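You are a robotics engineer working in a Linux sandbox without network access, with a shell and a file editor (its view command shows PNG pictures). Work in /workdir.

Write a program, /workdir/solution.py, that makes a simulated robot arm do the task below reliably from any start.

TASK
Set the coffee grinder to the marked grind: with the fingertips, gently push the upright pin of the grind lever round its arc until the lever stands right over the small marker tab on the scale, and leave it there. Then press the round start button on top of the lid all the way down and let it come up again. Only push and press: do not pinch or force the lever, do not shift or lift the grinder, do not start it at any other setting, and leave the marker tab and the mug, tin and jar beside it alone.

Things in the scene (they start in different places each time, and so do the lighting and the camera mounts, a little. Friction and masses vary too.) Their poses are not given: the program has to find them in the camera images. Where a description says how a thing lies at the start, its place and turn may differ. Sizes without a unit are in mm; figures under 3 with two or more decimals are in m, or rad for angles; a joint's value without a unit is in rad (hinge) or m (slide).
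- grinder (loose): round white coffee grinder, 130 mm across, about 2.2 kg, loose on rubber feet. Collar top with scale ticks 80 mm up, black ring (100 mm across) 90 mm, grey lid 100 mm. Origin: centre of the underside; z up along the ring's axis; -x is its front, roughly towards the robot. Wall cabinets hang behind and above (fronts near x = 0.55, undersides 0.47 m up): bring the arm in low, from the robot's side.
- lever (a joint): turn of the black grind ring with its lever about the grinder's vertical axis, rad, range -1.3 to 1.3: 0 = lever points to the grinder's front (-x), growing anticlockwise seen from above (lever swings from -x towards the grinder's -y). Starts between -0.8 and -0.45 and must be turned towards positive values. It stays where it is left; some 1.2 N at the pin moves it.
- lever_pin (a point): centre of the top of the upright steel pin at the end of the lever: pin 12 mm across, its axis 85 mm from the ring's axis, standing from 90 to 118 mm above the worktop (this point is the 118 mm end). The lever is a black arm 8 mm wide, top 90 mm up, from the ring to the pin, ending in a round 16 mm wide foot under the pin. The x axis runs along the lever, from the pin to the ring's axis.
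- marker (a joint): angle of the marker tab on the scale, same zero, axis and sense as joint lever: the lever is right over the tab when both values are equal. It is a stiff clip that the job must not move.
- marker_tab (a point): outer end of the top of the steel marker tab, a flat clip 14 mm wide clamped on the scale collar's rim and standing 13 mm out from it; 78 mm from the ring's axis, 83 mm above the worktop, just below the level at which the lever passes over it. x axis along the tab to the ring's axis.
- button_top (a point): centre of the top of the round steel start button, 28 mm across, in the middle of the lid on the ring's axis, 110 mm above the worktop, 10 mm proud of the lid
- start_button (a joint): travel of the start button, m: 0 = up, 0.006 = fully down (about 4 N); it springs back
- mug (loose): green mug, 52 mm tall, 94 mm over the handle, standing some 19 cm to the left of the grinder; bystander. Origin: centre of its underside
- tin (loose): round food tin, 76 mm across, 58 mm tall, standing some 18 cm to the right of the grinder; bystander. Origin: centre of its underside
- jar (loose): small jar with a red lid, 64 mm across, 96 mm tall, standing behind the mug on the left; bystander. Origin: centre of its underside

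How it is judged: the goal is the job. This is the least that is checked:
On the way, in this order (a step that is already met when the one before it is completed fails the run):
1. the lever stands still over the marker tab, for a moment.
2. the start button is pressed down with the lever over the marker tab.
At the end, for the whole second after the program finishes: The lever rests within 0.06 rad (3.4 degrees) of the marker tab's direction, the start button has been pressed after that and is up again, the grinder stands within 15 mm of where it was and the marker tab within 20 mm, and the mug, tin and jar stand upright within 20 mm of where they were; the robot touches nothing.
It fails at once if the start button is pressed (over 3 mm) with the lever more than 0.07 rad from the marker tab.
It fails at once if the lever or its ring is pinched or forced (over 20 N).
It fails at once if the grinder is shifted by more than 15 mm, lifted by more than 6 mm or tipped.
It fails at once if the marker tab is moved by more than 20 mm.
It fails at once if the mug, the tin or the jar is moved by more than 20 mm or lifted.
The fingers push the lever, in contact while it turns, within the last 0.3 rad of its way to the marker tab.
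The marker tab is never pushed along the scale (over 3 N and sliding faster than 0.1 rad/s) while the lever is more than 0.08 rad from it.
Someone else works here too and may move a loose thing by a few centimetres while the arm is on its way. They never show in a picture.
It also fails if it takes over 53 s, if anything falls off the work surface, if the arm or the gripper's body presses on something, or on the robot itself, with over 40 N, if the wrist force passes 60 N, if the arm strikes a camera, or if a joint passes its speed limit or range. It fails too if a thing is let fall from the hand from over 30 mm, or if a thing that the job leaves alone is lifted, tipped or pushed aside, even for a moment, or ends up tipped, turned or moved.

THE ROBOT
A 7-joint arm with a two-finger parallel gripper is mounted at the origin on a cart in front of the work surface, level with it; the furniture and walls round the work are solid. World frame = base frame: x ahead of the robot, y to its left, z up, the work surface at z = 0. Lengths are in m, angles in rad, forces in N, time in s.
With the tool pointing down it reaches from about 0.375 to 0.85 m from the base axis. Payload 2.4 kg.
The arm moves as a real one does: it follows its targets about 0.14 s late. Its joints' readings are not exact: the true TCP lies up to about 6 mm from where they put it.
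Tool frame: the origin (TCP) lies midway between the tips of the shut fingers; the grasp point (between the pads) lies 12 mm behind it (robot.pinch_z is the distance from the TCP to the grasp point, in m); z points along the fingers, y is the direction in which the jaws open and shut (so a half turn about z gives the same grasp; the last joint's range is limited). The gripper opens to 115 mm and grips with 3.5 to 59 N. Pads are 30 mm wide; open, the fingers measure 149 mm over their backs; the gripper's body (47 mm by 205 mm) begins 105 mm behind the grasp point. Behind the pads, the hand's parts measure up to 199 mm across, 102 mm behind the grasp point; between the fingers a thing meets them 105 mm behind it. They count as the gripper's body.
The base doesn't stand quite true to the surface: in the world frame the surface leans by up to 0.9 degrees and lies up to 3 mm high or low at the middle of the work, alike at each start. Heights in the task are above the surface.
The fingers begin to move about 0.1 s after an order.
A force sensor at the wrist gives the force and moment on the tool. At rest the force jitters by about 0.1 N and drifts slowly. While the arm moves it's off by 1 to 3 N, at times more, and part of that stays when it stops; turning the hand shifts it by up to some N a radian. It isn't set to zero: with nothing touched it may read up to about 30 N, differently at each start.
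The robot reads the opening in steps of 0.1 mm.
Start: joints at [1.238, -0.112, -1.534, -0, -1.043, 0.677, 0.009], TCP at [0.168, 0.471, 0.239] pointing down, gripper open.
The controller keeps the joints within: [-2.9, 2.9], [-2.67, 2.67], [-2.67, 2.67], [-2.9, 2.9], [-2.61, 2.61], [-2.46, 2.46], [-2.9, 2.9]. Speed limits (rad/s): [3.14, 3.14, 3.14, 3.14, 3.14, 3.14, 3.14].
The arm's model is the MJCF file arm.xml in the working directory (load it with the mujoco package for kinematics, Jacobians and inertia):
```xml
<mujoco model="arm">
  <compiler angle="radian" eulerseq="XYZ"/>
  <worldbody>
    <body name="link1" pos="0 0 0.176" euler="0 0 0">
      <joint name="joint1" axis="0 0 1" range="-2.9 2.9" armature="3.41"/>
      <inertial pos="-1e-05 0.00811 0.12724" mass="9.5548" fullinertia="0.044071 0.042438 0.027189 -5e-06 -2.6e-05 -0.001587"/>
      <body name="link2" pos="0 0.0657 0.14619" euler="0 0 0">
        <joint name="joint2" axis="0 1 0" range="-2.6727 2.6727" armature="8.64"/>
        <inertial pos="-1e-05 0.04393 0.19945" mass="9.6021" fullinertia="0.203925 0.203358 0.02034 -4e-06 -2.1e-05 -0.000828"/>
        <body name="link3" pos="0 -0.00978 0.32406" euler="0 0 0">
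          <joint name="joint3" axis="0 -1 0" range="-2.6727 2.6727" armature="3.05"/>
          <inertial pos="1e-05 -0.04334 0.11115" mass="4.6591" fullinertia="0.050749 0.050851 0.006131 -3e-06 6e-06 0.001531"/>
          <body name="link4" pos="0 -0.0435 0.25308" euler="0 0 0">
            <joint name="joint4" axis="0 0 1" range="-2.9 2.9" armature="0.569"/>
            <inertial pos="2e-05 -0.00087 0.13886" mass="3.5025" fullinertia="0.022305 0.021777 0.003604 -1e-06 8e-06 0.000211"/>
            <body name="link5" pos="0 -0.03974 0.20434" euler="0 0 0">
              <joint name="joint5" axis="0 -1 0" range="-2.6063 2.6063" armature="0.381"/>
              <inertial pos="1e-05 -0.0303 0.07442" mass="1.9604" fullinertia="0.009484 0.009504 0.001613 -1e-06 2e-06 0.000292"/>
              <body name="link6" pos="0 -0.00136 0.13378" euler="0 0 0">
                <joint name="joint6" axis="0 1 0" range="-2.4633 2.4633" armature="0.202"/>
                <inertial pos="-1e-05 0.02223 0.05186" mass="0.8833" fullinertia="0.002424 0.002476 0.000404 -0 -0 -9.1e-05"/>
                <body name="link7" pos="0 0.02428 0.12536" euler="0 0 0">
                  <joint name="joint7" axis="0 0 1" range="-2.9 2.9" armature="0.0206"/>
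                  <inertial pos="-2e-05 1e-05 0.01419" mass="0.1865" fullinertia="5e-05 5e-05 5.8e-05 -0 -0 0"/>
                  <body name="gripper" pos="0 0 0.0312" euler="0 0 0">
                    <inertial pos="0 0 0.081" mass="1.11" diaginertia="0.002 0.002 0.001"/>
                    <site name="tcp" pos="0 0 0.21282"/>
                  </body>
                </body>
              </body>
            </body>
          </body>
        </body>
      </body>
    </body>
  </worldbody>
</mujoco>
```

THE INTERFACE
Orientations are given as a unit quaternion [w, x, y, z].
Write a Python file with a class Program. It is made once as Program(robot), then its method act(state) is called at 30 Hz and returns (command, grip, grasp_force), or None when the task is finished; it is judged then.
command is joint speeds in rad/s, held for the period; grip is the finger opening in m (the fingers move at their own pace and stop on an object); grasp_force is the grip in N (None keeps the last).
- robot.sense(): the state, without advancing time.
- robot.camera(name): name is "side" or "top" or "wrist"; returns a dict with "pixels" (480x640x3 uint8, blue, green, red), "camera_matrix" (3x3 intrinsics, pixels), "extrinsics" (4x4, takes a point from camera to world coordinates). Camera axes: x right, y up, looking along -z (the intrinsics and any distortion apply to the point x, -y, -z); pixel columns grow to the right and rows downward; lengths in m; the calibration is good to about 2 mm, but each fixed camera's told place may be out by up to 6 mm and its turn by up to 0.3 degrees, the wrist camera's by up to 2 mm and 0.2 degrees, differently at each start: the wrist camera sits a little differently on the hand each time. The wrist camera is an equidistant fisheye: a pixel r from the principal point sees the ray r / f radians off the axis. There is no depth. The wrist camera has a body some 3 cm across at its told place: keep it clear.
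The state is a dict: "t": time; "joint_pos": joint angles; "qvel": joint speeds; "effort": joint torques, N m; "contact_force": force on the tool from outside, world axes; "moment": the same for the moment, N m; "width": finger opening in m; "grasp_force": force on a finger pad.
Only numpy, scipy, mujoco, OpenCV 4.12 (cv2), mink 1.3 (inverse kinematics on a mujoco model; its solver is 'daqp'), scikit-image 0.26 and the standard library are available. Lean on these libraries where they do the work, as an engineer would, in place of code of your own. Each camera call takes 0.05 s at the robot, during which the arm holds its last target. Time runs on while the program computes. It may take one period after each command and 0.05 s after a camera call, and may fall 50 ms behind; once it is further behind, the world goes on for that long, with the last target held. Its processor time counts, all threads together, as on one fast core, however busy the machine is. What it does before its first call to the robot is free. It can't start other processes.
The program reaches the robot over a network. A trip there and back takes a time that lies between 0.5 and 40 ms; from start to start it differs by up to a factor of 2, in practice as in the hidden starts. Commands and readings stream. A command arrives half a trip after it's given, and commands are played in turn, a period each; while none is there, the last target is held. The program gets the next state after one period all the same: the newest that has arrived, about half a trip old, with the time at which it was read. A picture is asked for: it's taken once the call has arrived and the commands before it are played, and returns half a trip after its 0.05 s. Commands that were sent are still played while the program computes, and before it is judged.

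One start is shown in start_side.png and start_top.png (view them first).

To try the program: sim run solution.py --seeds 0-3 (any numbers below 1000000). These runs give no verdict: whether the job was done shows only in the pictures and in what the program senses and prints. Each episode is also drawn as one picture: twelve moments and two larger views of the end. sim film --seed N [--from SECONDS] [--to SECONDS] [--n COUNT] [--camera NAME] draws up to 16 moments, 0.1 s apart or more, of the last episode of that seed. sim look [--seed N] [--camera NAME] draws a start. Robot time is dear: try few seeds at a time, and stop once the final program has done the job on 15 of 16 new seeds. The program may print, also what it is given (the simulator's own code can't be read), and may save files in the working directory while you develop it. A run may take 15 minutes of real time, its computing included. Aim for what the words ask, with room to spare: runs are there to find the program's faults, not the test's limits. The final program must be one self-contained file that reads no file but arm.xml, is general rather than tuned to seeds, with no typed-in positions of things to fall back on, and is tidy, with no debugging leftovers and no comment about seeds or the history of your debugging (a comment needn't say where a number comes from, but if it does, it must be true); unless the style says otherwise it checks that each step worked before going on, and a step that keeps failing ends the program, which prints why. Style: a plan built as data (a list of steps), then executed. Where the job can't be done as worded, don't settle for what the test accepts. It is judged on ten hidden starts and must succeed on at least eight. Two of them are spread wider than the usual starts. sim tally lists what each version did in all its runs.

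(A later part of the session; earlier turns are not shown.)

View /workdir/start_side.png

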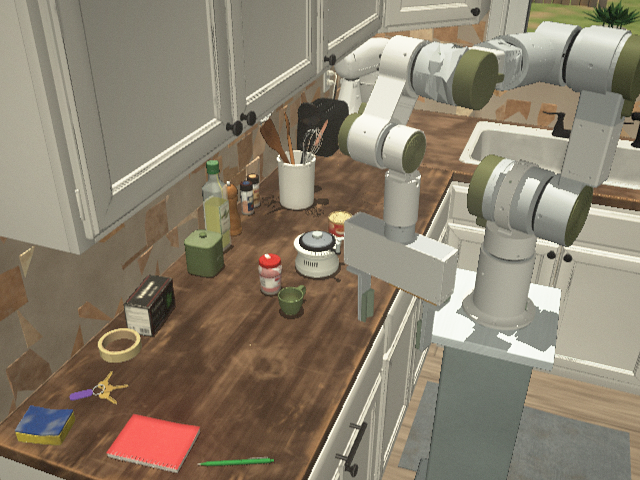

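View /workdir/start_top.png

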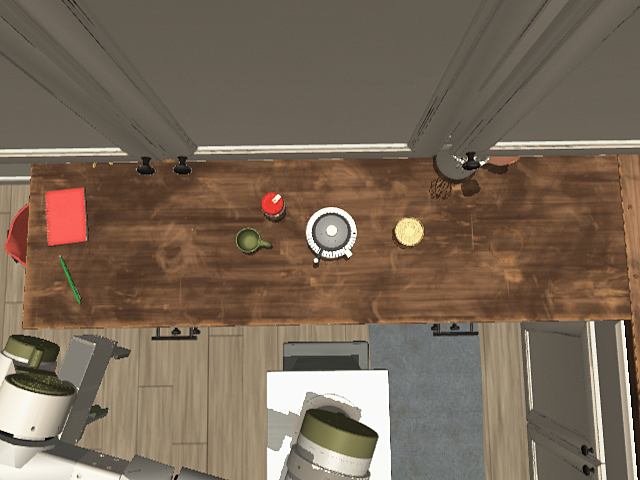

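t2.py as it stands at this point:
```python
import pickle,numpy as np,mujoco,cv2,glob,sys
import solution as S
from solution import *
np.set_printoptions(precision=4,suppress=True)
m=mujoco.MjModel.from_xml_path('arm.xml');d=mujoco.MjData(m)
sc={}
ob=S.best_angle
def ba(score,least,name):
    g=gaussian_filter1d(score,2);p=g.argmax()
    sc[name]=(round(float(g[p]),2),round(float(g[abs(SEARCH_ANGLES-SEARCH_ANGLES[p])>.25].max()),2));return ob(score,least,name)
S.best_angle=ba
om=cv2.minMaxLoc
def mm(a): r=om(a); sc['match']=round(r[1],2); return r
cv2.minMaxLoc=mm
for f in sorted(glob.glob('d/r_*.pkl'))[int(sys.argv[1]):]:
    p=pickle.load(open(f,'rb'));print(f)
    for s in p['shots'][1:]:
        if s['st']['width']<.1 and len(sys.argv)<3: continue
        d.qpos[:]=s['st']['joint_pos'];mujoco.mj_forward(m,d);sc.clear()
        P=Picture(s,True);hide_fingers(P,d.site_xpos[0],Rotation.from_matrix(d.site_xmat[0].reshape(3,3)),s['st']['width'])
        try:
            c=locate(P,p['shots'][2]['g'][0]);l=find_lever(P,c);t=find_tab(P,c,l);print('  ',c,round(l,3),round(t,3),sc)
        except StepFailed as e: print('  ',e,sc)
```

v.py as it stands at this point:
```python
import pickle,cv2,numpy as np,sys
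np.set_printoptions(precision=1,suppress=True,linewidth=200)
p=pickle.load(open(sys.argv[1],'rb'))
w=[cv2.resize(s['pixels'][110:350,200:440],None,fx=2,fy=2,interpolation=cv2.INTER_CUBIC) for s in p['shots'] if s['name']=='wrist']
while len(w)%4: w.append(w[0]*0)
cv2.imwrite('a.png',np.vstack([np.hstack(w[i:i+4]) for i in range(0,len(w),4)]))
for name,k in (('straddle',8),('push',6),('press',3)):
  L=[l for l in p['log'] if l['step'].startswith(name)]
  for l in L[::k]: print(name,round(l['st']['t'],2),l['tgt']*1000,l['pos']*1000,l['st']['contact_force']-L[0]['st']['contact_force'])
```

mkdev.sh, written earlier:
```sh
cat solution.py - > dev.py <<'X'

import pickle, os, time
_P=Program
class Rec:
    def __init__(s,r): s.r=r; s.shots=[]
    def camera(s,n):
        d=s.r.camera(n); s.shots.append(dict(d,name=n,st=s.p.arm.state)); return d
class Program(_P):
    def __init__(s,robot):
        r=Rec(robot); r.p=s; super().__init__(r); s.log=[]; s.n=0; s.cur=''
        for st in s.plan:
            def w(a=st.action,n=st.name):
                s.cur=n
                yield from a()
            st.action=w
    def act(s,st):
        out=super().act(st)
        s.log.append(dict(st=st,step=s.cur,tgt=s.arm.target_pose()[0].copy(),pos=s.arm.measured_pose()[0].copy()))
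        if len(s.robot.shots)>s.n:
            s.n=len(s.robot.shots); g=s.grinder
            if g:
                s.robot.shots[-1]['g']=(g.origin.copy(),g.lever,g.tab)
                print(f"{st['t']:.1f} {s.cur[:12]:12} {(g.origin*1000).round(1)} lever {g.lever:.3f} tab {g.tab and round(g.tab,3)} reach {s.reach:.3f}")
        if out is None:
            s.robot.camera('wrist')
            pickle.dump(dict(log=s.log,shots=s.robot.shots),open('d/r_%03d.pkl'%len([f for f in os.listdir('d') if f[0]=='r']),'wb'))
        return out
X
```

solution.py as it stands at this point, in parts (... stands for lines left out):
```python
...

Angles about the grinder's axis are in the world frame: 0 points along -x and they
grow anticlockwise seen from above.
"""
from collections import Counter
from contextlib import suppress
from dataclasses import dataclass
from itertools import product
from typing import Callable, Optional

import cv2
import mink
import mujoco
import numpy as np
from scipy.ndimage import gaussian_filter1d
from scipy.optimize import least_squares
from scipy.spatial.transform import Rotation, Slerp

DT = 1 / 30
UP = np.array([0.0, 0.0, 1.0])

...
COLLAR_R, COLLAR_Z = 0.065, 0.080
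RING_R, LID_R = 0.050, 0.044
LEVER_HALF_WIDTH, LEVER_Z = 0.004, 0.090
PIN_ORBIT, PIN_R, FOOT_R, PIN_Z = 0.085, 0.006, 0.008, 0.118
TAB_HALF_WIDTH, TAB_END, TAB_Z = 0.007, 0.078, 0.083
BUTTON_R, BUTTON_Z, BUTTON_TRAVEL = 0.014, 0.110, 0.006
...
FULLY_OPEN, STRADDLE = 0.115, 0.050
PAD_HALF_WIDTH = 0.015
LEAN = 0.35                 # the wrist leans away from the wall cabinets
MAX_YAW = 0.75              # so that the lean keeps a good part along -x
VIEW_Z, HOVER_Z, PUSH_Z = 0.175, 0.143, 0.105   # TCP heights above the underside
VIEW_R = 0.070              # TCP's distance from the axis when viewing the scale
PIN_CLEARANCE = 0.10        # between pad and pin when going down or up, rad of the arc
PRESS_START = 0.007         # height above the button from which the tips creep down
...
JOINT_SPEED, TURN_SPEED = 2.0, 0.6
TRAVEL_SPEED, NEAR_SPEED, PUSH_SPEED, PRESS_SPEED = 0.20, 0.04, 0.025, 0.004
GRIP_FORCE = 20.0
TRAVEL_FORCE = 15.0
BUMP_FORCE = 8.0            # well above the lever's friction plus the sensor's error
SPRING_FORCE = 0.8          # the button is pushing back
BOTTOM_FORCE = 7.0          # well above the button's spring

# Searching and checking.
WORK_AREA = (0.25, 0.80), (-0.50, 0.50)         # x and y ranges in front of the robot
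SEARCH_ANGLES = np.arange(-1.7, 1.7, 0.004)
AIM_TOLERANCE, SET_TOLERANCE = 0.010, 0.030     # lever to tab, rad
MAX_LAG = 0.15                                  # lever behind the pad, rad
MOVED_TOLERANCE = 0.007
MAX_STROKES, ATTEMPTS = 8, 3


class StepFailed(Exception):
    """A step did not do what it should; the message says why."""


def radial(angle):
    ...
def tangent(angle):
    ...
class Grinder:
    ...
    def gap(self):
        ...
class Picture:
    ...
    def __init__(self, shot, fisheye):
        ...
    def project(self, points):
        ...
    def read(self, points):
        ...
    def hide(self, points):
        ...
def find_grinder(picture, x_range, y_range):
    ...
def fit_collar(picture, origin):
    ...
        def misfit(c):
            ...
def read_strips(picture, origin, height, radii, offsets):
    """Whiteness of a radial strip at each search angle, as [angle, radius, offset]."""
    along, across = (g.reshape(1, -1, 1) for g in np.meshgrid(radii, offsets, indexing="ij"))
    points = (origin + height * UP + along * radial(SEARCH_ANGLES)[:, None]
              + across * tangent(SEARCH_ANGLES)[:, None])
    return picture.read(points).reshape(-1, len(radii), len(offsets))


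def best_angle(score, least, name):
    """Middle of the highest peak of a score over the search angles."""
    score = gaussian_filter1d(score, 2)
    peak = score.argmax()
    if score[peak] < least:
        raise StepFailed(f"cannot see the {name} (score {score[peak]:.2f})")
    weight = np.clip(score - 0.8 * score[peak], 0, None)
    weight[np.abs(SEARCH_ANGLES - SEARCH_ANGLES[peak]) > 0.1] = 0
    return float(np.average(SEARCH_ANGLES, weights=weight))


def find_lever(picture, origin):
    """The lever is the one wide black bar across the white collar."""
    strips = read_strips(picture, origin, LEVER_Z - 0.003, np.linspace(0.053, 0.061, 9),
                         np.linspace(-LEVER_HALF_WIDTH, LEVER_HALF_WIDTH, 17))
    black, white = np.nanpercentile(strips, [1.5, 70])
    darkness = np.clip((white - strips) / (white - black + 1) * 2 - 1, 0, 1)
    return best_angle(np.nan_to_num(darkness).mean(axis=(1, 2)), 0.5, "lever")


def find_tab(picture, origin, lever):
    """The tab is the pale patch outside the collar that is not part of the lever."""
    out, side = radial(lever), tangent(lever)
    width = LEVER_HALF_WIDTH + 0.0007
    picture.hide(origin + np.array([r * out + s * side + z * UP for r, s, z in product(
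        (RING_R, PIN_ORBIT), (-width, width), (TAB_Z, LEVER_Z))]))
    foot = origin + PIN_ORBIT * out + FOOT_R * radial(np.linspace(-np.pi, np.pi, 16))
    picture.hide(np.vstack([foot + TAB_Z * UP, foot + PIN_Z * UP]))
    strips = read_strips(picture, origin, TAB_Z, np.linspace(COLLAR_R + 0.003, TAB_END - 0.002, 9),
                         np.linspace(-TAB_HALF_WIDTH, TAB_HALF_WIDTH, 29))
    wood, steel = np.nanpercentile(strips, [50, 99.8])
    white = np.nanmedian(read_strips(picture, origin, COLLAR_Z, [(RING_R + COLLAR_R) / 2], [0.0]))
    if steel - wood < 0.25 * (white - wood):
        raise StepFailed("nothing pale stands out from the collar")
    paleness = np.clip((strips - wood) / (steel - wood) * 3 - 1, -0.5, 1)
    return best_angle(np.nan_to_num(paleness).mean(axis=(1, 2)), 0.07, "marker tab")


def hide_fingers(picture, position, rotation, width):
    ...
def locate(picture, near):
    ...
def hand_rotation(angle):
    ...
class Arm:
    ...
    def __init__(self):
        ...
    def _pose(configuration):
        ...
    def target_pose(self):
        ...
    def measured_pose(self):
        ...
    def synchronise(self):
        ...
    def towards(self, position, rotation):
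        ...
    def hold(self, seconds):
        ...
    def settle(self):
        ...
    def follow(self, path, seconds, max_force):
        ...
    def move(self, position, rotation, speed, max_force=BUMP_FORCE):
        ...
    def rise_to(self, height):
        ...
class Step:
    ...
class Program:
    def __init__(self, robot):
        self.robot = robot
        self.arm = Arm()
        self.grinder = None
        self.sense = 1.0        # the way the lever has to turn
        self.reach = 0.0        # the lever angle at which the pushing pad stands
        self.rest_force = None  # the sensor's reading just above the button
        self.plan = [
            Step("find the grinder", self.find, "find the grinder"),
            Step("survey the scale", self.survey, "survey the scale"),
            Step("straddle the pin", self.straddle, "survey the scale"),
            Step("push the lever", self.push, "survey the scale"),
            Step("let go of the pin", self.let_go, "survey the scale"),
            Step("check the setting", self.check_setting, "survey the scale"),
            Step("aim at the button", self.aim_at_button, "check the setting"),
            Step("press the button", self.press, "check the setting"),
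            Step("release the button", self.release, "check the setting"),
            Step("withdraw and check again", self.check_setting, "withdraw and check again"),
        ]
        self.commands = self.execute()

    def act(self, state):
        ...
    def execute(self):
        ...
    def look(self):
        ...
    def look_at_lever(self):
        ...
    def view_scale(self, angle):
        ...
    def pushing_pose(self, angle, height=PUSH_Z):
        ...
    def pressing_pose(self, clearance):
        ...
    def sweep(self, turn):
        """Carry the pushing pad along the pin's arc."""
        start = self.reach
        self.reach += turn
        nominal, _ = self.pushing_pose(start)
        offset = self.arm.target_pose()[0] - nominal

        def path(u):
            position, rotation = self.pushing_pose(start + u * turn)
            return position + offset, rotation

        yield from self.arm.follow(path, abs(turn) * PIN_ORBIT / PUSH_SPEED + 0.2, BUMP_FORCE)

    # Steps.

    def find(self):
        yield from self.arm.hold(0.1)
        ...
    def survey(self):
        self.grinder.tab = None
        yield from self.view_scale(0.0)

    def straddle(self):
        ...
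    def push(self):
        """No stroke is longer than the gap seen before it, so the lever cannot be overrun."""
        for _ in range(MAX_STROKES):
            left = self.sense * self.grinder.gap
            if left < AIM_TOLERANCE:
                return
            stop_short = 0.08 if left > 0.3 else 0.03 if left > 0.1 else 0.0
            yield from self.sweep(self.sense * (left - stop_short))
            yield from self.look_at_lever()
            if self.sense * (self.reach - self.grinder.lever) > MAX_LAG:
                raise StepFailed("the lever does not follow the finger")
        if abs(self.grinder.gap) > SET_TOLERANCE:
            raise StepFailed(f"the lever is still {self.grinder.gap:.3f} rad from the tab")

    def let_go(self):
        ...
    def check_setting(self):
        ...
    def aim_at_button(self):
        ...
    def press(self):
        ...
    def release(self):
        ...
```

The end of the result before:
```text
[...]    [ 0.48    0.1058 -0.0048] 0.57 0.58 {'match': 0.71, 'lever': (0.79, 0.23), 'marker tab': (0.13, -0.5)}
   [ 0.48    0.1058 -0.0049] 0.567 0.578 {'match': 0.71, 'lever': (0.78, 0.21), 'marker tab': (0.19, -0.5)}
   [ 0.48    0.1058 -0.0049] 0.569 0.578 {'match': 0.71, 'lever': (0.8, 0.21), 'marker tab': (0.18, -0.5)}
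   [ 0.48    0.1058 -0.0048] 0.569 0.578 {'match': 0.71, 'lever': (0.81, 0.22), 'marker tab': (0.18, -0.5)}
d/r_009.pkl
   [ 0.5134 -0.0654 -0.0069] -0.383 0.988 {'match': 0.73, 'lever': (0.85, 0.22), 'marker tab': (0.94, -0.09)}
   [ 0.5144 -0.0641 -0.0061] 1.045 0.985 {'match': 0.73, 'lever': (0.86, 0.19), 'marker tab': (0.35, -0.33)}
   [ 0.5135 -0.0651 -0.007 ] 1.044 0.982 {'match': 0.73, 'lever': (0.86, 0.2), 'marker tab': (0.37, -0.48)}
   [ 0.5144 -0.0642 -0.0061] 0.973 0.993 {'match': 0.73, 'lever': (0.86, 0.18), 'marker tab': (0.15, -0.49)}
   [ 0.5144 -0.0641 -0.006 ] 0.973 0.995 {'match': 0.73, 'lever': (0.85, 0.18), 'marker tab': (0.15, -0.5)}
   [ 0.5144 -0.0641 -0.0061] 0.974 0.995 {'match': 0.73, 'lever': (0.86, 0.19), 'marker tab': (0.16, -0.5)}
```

```bash
cd /workdir; sed -i 's/No stroke is longer than the gap seen before it, so the lever cannot be overrun./Push in ever shorter strokes, none longer than the gap seen before it./' solution.py; sim run solution.py --seeds 100-107
```

```text
seed 100: ran (24.4 s)
  peaks (forces smoothed over 0.04 s; joint_speed as a share of its limit): {'wrist_N': 9.64, 'joint_speed': 0.46}
  printed:
    Done: lever 0.009 rad from the tab, button pressed and released.
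seed 101: ran (27.85 s)
  peaks (forces smoothed over 0.04 s; joint_speed as a share of its limit): {'wrist_N': 9.99, 'joint_speed': 0.45}
  printed:
    Done: lever 0.001 rad from the tab, button pressed and released.
seed 102: ran (24.03 s)
  peaks (forces smoothed over 0.04 s; joint_speed as a share of its limit): {'wrist_N': 10.01, 'joint_speed': 0.4}
  printed:
    Done: lever 0.006 rad from the tab, button pressed and released.
seed 103: ran (23.38 s)
  peaks (forces smoothed over 0.04 s; joint_speed as a share of its limit): {'wrist_N': 10.0, 'joint_speed': 0.36}
  printed:
    Done: lever 0.015 rad from the tab, button pressed and released.
seed 104: ran (26.71 s)
  peaks (forces smoothed over 0.04 s; joint_speed as a share of its limit): {'wrist_N': 9.83, 'joint_speed': 0.43}
  printed:
    Done: lever 0.010 rad from the tab, button pressed and released.
seed 105: ran (23.72 s)
  peaks (forces smoothed over 0.04 s; joint_speed as a share of its limit): {'wrist_N': 10.24, 'joint_speed': 0.37}
  printed:
    Done: lever 0.008 rad from the tab, button pressed and released.
seed 106: ran (23.72 s)
  peaks (forces smoothed over 0.04 s; joint_speed as a share of its limit): {'wrist_N': 9.48, 'joint_speed': 0.47}
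  printed:
    Done: lever 0.020 rad from the tab, button pressed and released.
seed 107: ran (22.81 s)
  peaks (forces smoothed over 0.04 s; joint_speed as a share of its limit): {'wrist_N': 10.42, 'joint_speed': 0.39}
  printed:
    Done: lever 0.005 rad from the tab, button pressed and released.
seed 100 drawn, picture: /workdir/pics/film_24_100.png
seed 101 drawn, picture: /workdir/pics/film_24_101.png
seed 102 drawn, picture: /workdir/pics/film_24_102.png
seed 103 drawn, picture: /workdir/pics/film_24_103.png
seed 104 drawn, picture: /workdir/pics/film_24_104.png
seed 105 drawn, picture: /workdir/pics/film_24_105.png
seed 106 drawn, picture: /workdir/pics/film_24_106.png
seed 107 drawn, picture: /workdir/pics/film_24_107.png
8 run
```

```bash
cd /workdir; cat > e.py <<'E'
import cv2,numpy as np,glob,sys
ims=[]
for s in range(int(sys.argv[1]),int(sys.argv[2])+1):
    im=cv2.imread(glob.glob(f'pics/film_*_{s}.png')[-1])
    a=cv2.resize(im[820:965,230:375],(480,480),interpolation=cv2.INTER_CUBIC)
    b=cv2.resize(im[800:980,740:1060],(480,270),interpolation=cv2.INTER_CUBIC)
    cv2.putText(a,str(s),(5,25),0,.8,(0,255,255),2);ims.append(np.vstack([a,b]))
cv2.imwrite('a.png',np.vstack([np.hstack(ims[:4]),np.hstack(ims[4:])]))
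E
python3 e.py 100 107
```

View /workdir/a.png

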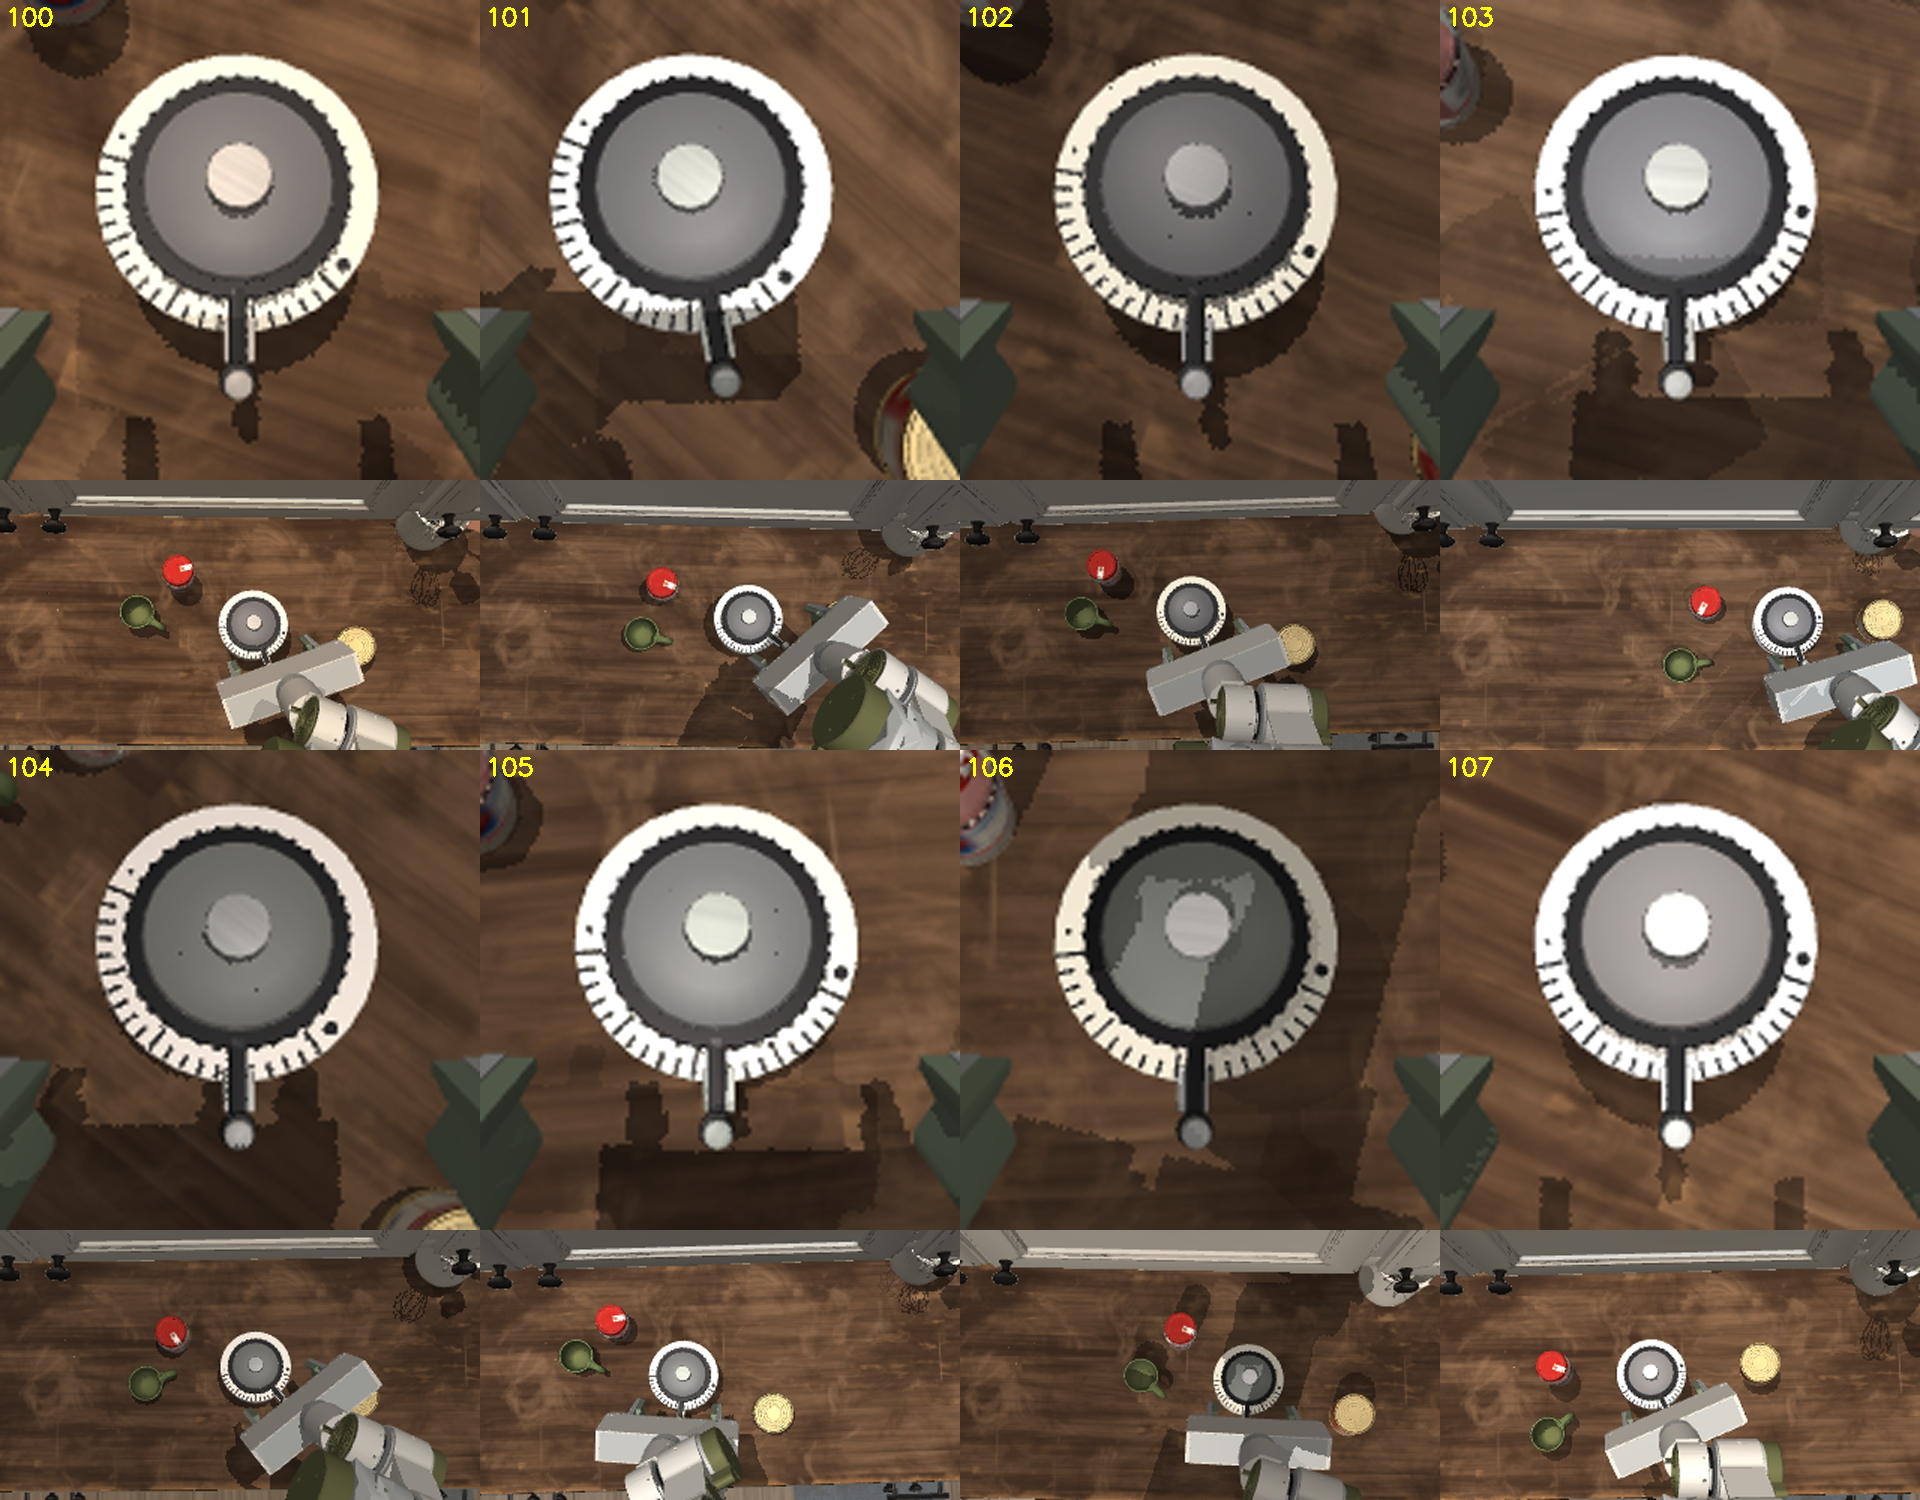

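```bash
cd /workdir; sh mkdev.sh; sim run dev.py --seeds 106; python3 t2.py 10 all; python3 v.py d/r_010.pkl >/dev/null
```

View /workdir/a.png

```text
seed 106: ran (23.77 s)
  peaks (forces smoothed over 0.04 s; joint_speed as a share of its limit): {'wrist_N': 9.48, 'joint_speed': 0.47}
  printed:
    0.1 survey the s [494. -90.   0.] lever 0.000 tab None reach 0.000
    3.7 straddle the [493.  -90.2  -7.8] lever -0.641 tab -0.053 reach -0.741
    5.5 straddle the [493.9 -90.9  -7. ] lever -0.642 tab -0.053 reach -0.742
    7.0 push the lev [494.  -90.8  -6.8] lever -0.642 tab -0.053 reach -0.233
    9.2 push the lev [493.4 -90.1  -7.5] lever -0.215 tab -0.053 reach -0.101
    10.3 push the lev [493.3 -89.8  -7.3] lever -0.093 tab -0.053 reach -0.062
    11.0 let go of th [493.3 -89.7  -7.4] lever -0.037 tab -0.053 reach -0.062
    13.4 aim at the b [493.1 -90.2  -7.7] lever -0.033 tab -0.053 reach -0.062
    14.9 aim at the b [492.8 -90.5  -7.4] lever -0.033 tab -0.053 reach -0.062
    15.8 press the bu [492.9 -90.4  -7.3] lever -0.033 tab -0.053 reach -0.062
    Done: lever 0.020 rad from the tab, button pressed and released.
    22.4 withdraw and [493.1 -90.2  -7.7] lever -0.034 tab -0.053 reach -0.062
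seed 106 drawn, picture: /workdir/pics/film_25_106.png
1 run
d/r_010.pkl
   [ 0.493  -0.0902 -0.0078] -0.641 -0.053 {'match': 0.7, 'lever': (0.61, 0.32), 'marker tab': (0.93, -0.08)}
   [ 0.4939 -0.0909 -0.007 ] -0.642 -0.06 {'match': 0.69, 'lever': (0.7, 0.29), 'marker tab': (0.94, -0.0)}
   [ 0.494  -0.0908 -0.0068] -0.642 -0.06 {'match': 0.67, 'lever': (0.66, 0.28), 'marker tab': (0.93, -0.01)}
   [ 0.4934 -0.0901 -0.0074] -0.215 -0.056 {'match': 0.69, 'lever': (0.74, 0.27), 'marker tab': (0.9, 0.04)}
   [ 0.4933 -0.0898 -0.0073] -0.093 -0.046 {'match': 0.7, 'lever': (0.84, 0.29), 'marker tab': (0.28, 0.19)}
   [ 0.4933 -0.0897 -0.0074] -0.037 -0.62 {'match': 0.7, 'lever': (0.81, 0.31), 'marker tab': (1.0, 0.57)}
   [ 0.4931 -0.0902 -0.0078] -0.032 -0.061 {'match': 0.71, 'lever': (0.74, 0.32), 'marker tab': (0.2, -0.11)}
   cannot see the lever (score 0.13) {'match': 0.55, 'lever': (0.13, 0.01)}
   cannot see the lever (score 0.13) {'match': 0.55, 'lever': (0.13, 0.02)}
   [ 0.4931 -0.0902 -0.0077] -0.034 -0.06 {'match': 0.71, 'lever': (0.74, 0.32), 'marker tab': (0.18, -0.04)}
   [ 0.4931 -0.0902 -0.0077] -0.034 -0.059 {'match': 0.71, 'lever': (0.73, 0.32), 'marker tab': (0.18, -0.06)}
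```

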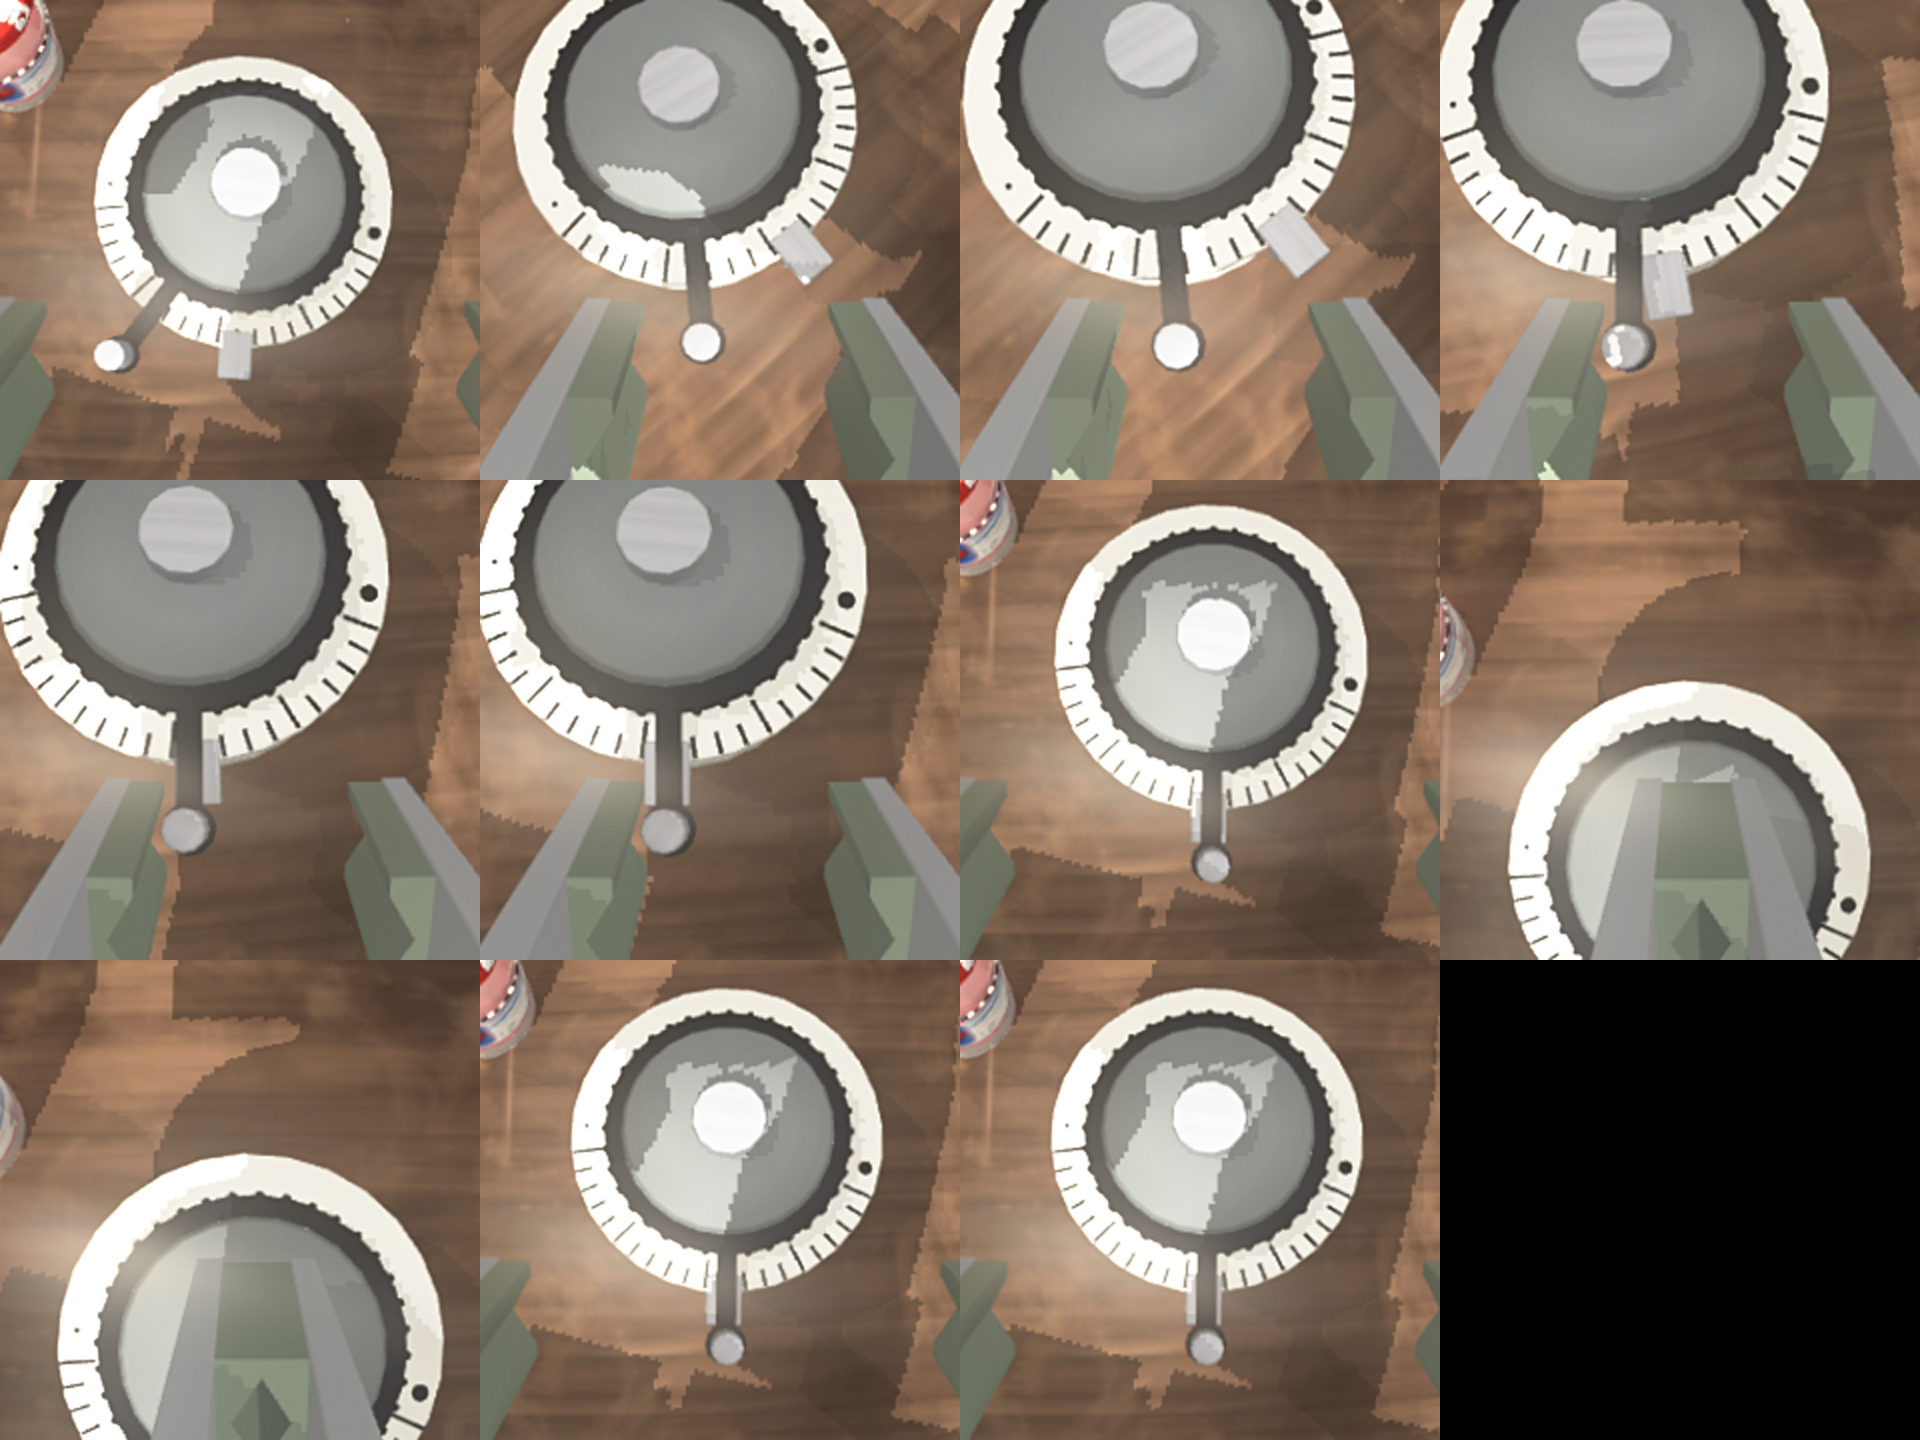

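```bash
cd /workdir; cp solution.py old.py; python3 - <<'E'
s=open('solution.py').read()
def rep(a,b):
    global s
    assert a in s,a
    s=s.replace(a,b)
rep('''def best_angle(''','''def local_level(strips, percentile):
    """Typical whiteness round each search angle, which follows shadows and haze on the lens."""
    profile = np.ma.median(np.ma.masked_invalid(strips[:, :, strips.shape[2] // 2]), axis=1)
    seen = ~np.ma.getmaskarray(profile)
    if not seen.any():
        raise StepFailed("the scale is hidden")
    window = round(0.6 / (SEARCH_ANGLES[1] - SEARCH_ANGLES[0]))
    level = percentile_filter(profile.compressed(), percentile, window)
    return np.interp(SEARCH_ANGLES, SEARCH_ANGLES[seen], level)[:, None, None]


def best_angle(''')
rep("import gaussian_filter1d","import gaussian_filter1d, percentile_filter")
rep('''    black, white = np.nanpercentile(strips, [1.5, 70])
    darkness = np.clip((white - strips) / (white - black + 1) * 2 - 1, 0, 1)
    return best_angle(np.nan_to_num(darkness).mean(axis=(1, 2)), 0.5, "lever")
''','''    ring = read_strips(picture, origin, LEVER_Z, [RING_R - 0.003], [0.0])
    black, white = local_level(ring, 50), local_level(strips, 70)
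    darkness = np.clip((white - strips) / np.maximum(white - black, 20) * 2 - 0.7, 0, 1)
    return best_angle(np.nan_to_num(darkness).mean(axis=(1, 2)), 0.55, "lever")
''')
a=s.index("    wood, steel = np.nan");b=s.index("    return best_angle(np.nan_to_num(paleness)")
s=s[:a]+'''    collar = read_strips(picture, origin, COLLAR_Z, [(RING_R + COLLAR_R) / 2], [0.0])
    wood, white = local_level(strips, 45), local_level(collar, 70)
    contrast = (strips - wood) / np.maximum(white - wood, 20)
    steel = np.nanpercentile(contrast, 99.8)
    if steel < 0.25:
        raise StepFailed("nothing pale stands out from the collar")
    paleness = np.clip(3 * contrast / steel - 1, -0.5, 1)
'''+s[b:]
rep("import product","import cycle, product")
rep("        self.plan = [","        self.survey_angles = cycle((0.0, 0.4, -0.4))    # a fresh viewpoint for each retry\n        self.plan = [")
rep("self.view_scale(0.0)","self.view_scale(next(self.survey_angles))")
rep("0.03 if left > 0.1 else 0.0\n","0.03 if left > 0.1 else 0.25 * left\n")
rep("PIN_ORBIT / PUSH_SPEED + 0.2","PIN_ORBIT / PUSH_SPEED + 0.5")
rep("MAX_STROKES, ATTEMPTS = 8, 3","MAX_STROKES, ATTEMPTS = 9, 3")
open('solution.py','w').write(s)
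E
cat > t3.py <<'E'
import pickle,numpy as np,mujoco,cv2,glob,sys,time
import solution,old
from scipy.spatial.transform import Rotation
m=mujoco.MjModel.from_xml_path('arm.xml');d=mujoco.MjData(m)
def run(S,s,near,tab):
    d.qpos[:]=s['st']['joint_pos'];mujoco.mj_forward(m,d)
    P=S.Picture(s,True);S.hide_fingers(P,d.site_xpos[0],Rotation.from_matrix(d.site_xmat[0].reshape(3,3)),s['st']['width'])
    try:
        c=S.locate(P,near)
        if s['st']['width']<.01: return c,0,0
        l=S.find_lever(P,c);return c,l,S.find_tab(P,c,l) if tab else 0
    except S.StepFailed as e: return str(e)
for alpha in (0,.4,.6,.75):
  for S in (old,solution):
    rng=np.random.default_rng(0);E=[];F=[]
    for f in sorted(glob.glob('d/r_*.pkl')):
        p=pickle.load(open(f,'rb'));near=p['shots'][2]['g'][0]
        for i,s in enumerate(p['shots'][1:-1]):
            if f.endswith('008.pkl') and i!=1: continue
            ref=run(old,s,near,i==0)
            if isinstance(ref,str): continue
            for k in range((4 if i==0 else 1) if alpha else 1):
                u=S.Picture(s,True).project(ref[0]+.085*S.UP+.065*S.radial(np.float64(rng.choice(ref[1:]))))+rng.normal(0,15,2)
                Y,X=np.mgrid[:480,:640];w=alpha*np.exp(-((X-u[0])**2+(Y-u[1])**2)/2/rng.uniform(20,50)**2)[...,None]
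                im=s['pixels'].astype(float);im=im*(1-w)+w*np.array([200,210,220])
                r=run(S,dict(s,pixels=im.astype(np.uint8)),near,i==0)
                if isinstance(r,str): F.append(r[:22])
                else: E.append([np.linalg.norm(r[0]-ref[0]),abs(r[1]-ref[1]),abs(r[2]-ref[2])])
    print(alpha,S.__name__,len(E),np.max(E,0).round(4),{k:F.count(k) for k in F})
E
python3 t3.py; python3 t2.py 7 all
```

```text
0 old 107 [0. 0. 0.] {}
0 solution 107 [0.     0.0062 0.0005] {}
0.4 old 126 [0.0001 0.0026 0.0032] {'cannot see the lever (': 11}
0.4 solution 137 [0.0001 0.0057 0.0008] {}
0.6 old 107 [0.0001 0.0037 0.017 ] {'cannot see the lever (': 30}
0.6 solution 137 [0.0001 0.0058 0.0017] {}
0.75 old 93 [0.0001 0.0066 0.0559] {'cannot see the lever (': 44}
0.75 solution 137 [0.0002 0.0068 0.0039] {}
d/r_007.pkl
   [ 0.4674  0.1955 -0.0025] -0.54 0.945 {'match': 0.77, 'lever': (0.92, 0.26), 'marker tab': (0.9, -0.09)}
   [ 0.4685  0.1968 -0.0022] -0.539 0.94 {'match': 0.75, 'lever': (0.91, 0.28), 'marker tab': (0.92, 0.0)}
   [ 0.4687  0.1971 -0.0022] -0.539 0.94 {'match': 0.72, 'lever': (0.92, 0.28), 'marker tab': (0.92, -0.03)}
   [ 0.4666  0.1967 -0.0038] 0.775 0.941 {'match': 0.69, 'lever': (0.93, 0.29), 'marker tab': (0.93, 0.0)}
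   [ 0.4665  0.1967 -0.0037] 0.914 0.949 {'match': 0.7, 'lever': (0.94, 0.28), 'marker tab': (0.24, 0.0)}
   [ 0.4665  0.1967 -0.0038] 0.951 0.949 {'match': 0.7, 'lever': (0.93, 0.28), 'marker tab': (0.08, 0.0)}
   [ 0.4666  0.1957 -0.0032] 0.948 0.945 {'match': 0.77, 'lever': (0.89, 0.24), 'marker tab': (0.12, -0.5)}
   cannot see the lever (score 0.24) {'match': 0.59, 'lever': (0.24, 0.12)}
   cannot see the lever (score 0.27) {'match': 0.59, 'lever': (0.27, 0.05)}
   [ 0.4666  0.1957 -0.0032] 0.948 0.944 {'match': 0.77, 'lever': (0.89, 0.24), 'marker tab': (0.13, -0.5)}
   [ 0.4666  0.1957 -0.0032] 0.948 0.944 {'match': 0.77, 'lever': (0.89, 0.24), 'marker tab': (0.13, -0.5)}
d/r_008.pkl
   [ 0.4809  0.105  -0.0039] -0.262 0.572 {'match': 0.7, 'lever': (0.88, 0.23), 'marker tab': (0.96, -0.04)}
   [ 0.4805  0.1055 -0.0045] -0.263 0.576 {'match': 0.72, 'lever': (0.91, 0.26), 'marker tab': (0.95, -0.1)}
   cannot see the lever (score 0.25) {'match': 0.64, 'lever': (0.25, 0.21)}
   [ 0.4805  0.1055 -0.0045] -0.263 0.576 {'match': 0.72, 'lever': (0.9, 0.25), 'marker tab': (0.95, -0.1)}
   [ 0.4813  0.106  -0.0043] -0.262 0.575 {'match': 0.71, 'lever': (0.91, 0.29), 'marker tab': (0.95, 0.0)}
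   [ 0.4816  0.1062 -0.0046] -0.261 0.574 {'match': 0.69, 'lever': (0.94, 0.32), 'marker tab': (0.94, -0.02)}
   [ 0.4803  0.1066 -0.0056] 0.41 0.577 {'match': 0.68, 'lever': (0.95, 0.32), 'marker tab': (0.92, 0.0)}
   [ 0.4802  0.1068 -0.0056] 0.559 0.583 {'match': 0.69, 'lever': (0.94, 0.31), 'marker tab': (0.2, -0.0)}
   [ 0.4802  0.1067 -0.0055] 0.571 0.582 {'match': 0.69, 'lever': (0.94, 0.31), 'marker tab': (0.13, -0.0)}
   [ 0.48    0.1058 -0.0048] 0.57 0.58 {'match': 0.71, 'lever': (0.9, 0.26), 'marker tab': (0.13, -0.5)}
   cannot see the lever (score 0.28) {'match': 0.51, 'lever': (0.28, 0.23)}
   [ 0.48    0.1058 -0.0049] 0.567 0.58 {'match': 0.71, 'lever': (0.89, 0.26), 'marker tab': (0.14, -0.5)}
   cannot see the lever (score 0.37) {'match': 0.57, 'lever': (0.37, 0.27)}
   nothing pale stands out from the collar {'match': 0.56, 'lever': (0.75, 0.51)}
   [ 0.48    0.1058 -0.0049] 0.569 0.578 {'match': 0.71, 'lever': (0.91, 0.24), 'marker tab': (0.18, -0.5)}
   [ 0.48    0.1058 -0.0048] 0.569 0.578 {'match': 0.71, 'lever': (0.91, 0.25), 'marker tab': (0.18, -0.5)}
d/r_009.pkl
   [ 0.5134 -0.0654 -0.0069] -0.387 0.988 {'match': 0.73, 'lever': (0.95, 0.27), 'marker tab': (0.94, -0.09)}
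   [ 0.5135 -0.0653 -0.0066] -0.39 0.986 {'match': 0.71, 'lever': (0.95, 0.29), 'marker tab': (0.93, 0.0)}
   [ 0.5137 -0.0651 -0.0066] -0.391 0.984 {'match': 0.68, 'lever': (0.95, 0.31), 'marker tab': (0.93, -0.01)}
   [ 0.5145 -0.0634 -0.0063] 0.891 0.998 {'match': 0.68, 'lever': (0.96, 0.27), 'marker tab': (0.58, -0.04)}
   nothing pale stands out from the collar {'match': 0.69, 'lever': (0.94, 0.25)}
   cannot see the marker tab (score 0.00) {'match': 0.7, 'lever': (0.94, 0.25), 'marker tab': (0.0, -0.02)}
   [ 0.5144 -0.0641 -0.0061] 1.043 0.985 {'match': 0.73, 'lever': (0.94, 0.26), 'marker tab': (0.34, -0.33)}
   [ 0.5135 -0.0651 -0.007 ] 1.038 0.982 {'match': 0.73, 'lever': (0.97, 0.26), 'marker tab': (0.34, -0.48)}
   [ 0.5146 -0.0637 -0.0064] 1.042 0.986 {'match': 0.71, 'lever': (0.96, 0.28), 'marker tab': (0.33, 0.0)}
   [ 0.5145 -0.0636 -0.0063] 1.043 0.988 {'match': 0.69, 'lever': (0.96, 0.29), 'marker tab': (0.34, 0.0)}
   [ 0.5146 -0.0636 -0.0064] 1.042 0.987 {'match': 0.69, 'lever': (0.97, 0.29), 'marker tab': (0.35, -0.0)}
   [ 0.5146 -0.0635 -0.0064] 1.023 0.987 {'match': 0.69, 'lever': (0.97, 0.29), 'marker tab': (0.24, -0.09)}
   [ 0.5147 -0.0636 -0.0063] 0.976 0.993 {'match': 0.69, 'lever': (0.97, 0.29), 'marker tab': (0.12, -0.24)}
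   [ 0.5144 -0.0642 -0.0061] 0.972 0.993 {'match': 0.73, 'lever': (0.93, 0.24), 'marker tab': (0.15, -0.49)}
   cannot see the lever (score 0.29) {'match': 0.56, 'lever': (0.29, 0.1)}
   cannot see the lever (score 0.30) {'match': 0.56, 'lever': (0.3, 0.05)}
   [ 0.5144 -0.0641 -0.006 ] 0.973 0.995 {'match': 0.73, 'lever': (0.94, 0.24), 'marker tab': (0.15, -0.5)}
   [ 0.5144 -0.0641 -0.0061] 0.974 0.995 {'match': 0.73, 'lever': (0.93, 0.25), 'marker tab': (0.15, -0.5)}
d/r_010.pkl
   [ 0.493  -0.0902 -0.0078] -0.642 -0.053 {'match': 0.7, 'lever': (0.95, 0.32), 'marker tab': (0.92, -0.09)}
   [ 0.4939 -0.0909 -0.007 ] -0.643 -0.06 {'match': 0.69, 'lever': (0.91, 0.31), 'marker tab': (0.93, -0.0)}
   [ 0.494  -0.0908 -0.0068] -0.643 -0.06 {'match': 0.67, 'lever': (0.91, 0.31), 'marker tab': (0.93, -0.02)}
   [ 0.4934 -0.0901 -0.0074] -0.217 -0.059 {'match': 0.69, 'lever': (0.94, 0.31), 'marker tab': (0.87, 0.0)}
   [ 0.4933 -0.0898 -0.0073] -0.095 -0.052 {'match': 0.7, 'lever': (0.99, 0.32), 'marker tab': (0.3, -0.0)}
   [ 0.4933 -0.0897 -0.0074] -0.037 -0.349 {'match': 0.7, 'lever': (0.92, 0.33), 'marker tab': (0.07, 0.03)}
   [ 0.4931 -0.0902 -0.0078] -0.033 -0.06 {'match': 0.71, 'lever': (0.91, 0.31), 'marker tab': (0.19, -0.5)}
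   cannot see the lever (score 0.14) {'match': 0.55, 'lever': (0.14, 0.04)}
   cannot see the lever (score 0.15) {'match': 0.55, 'lever': (0.15, 0.03)}
   [ 0.4931 -0.0902 -0.0077] -0.035 -0.059 {'match': 0.71, 'lever': (0.91, 0.31), 'marker tab': (0.17, -0.5)}
   [ 0.4931 -0.0902 -0.0077] -0.035 -0.059 {'match': 0.71, 'lever': (0.91, 0.32), 'marker tab': (0.17, -0.5)}
```

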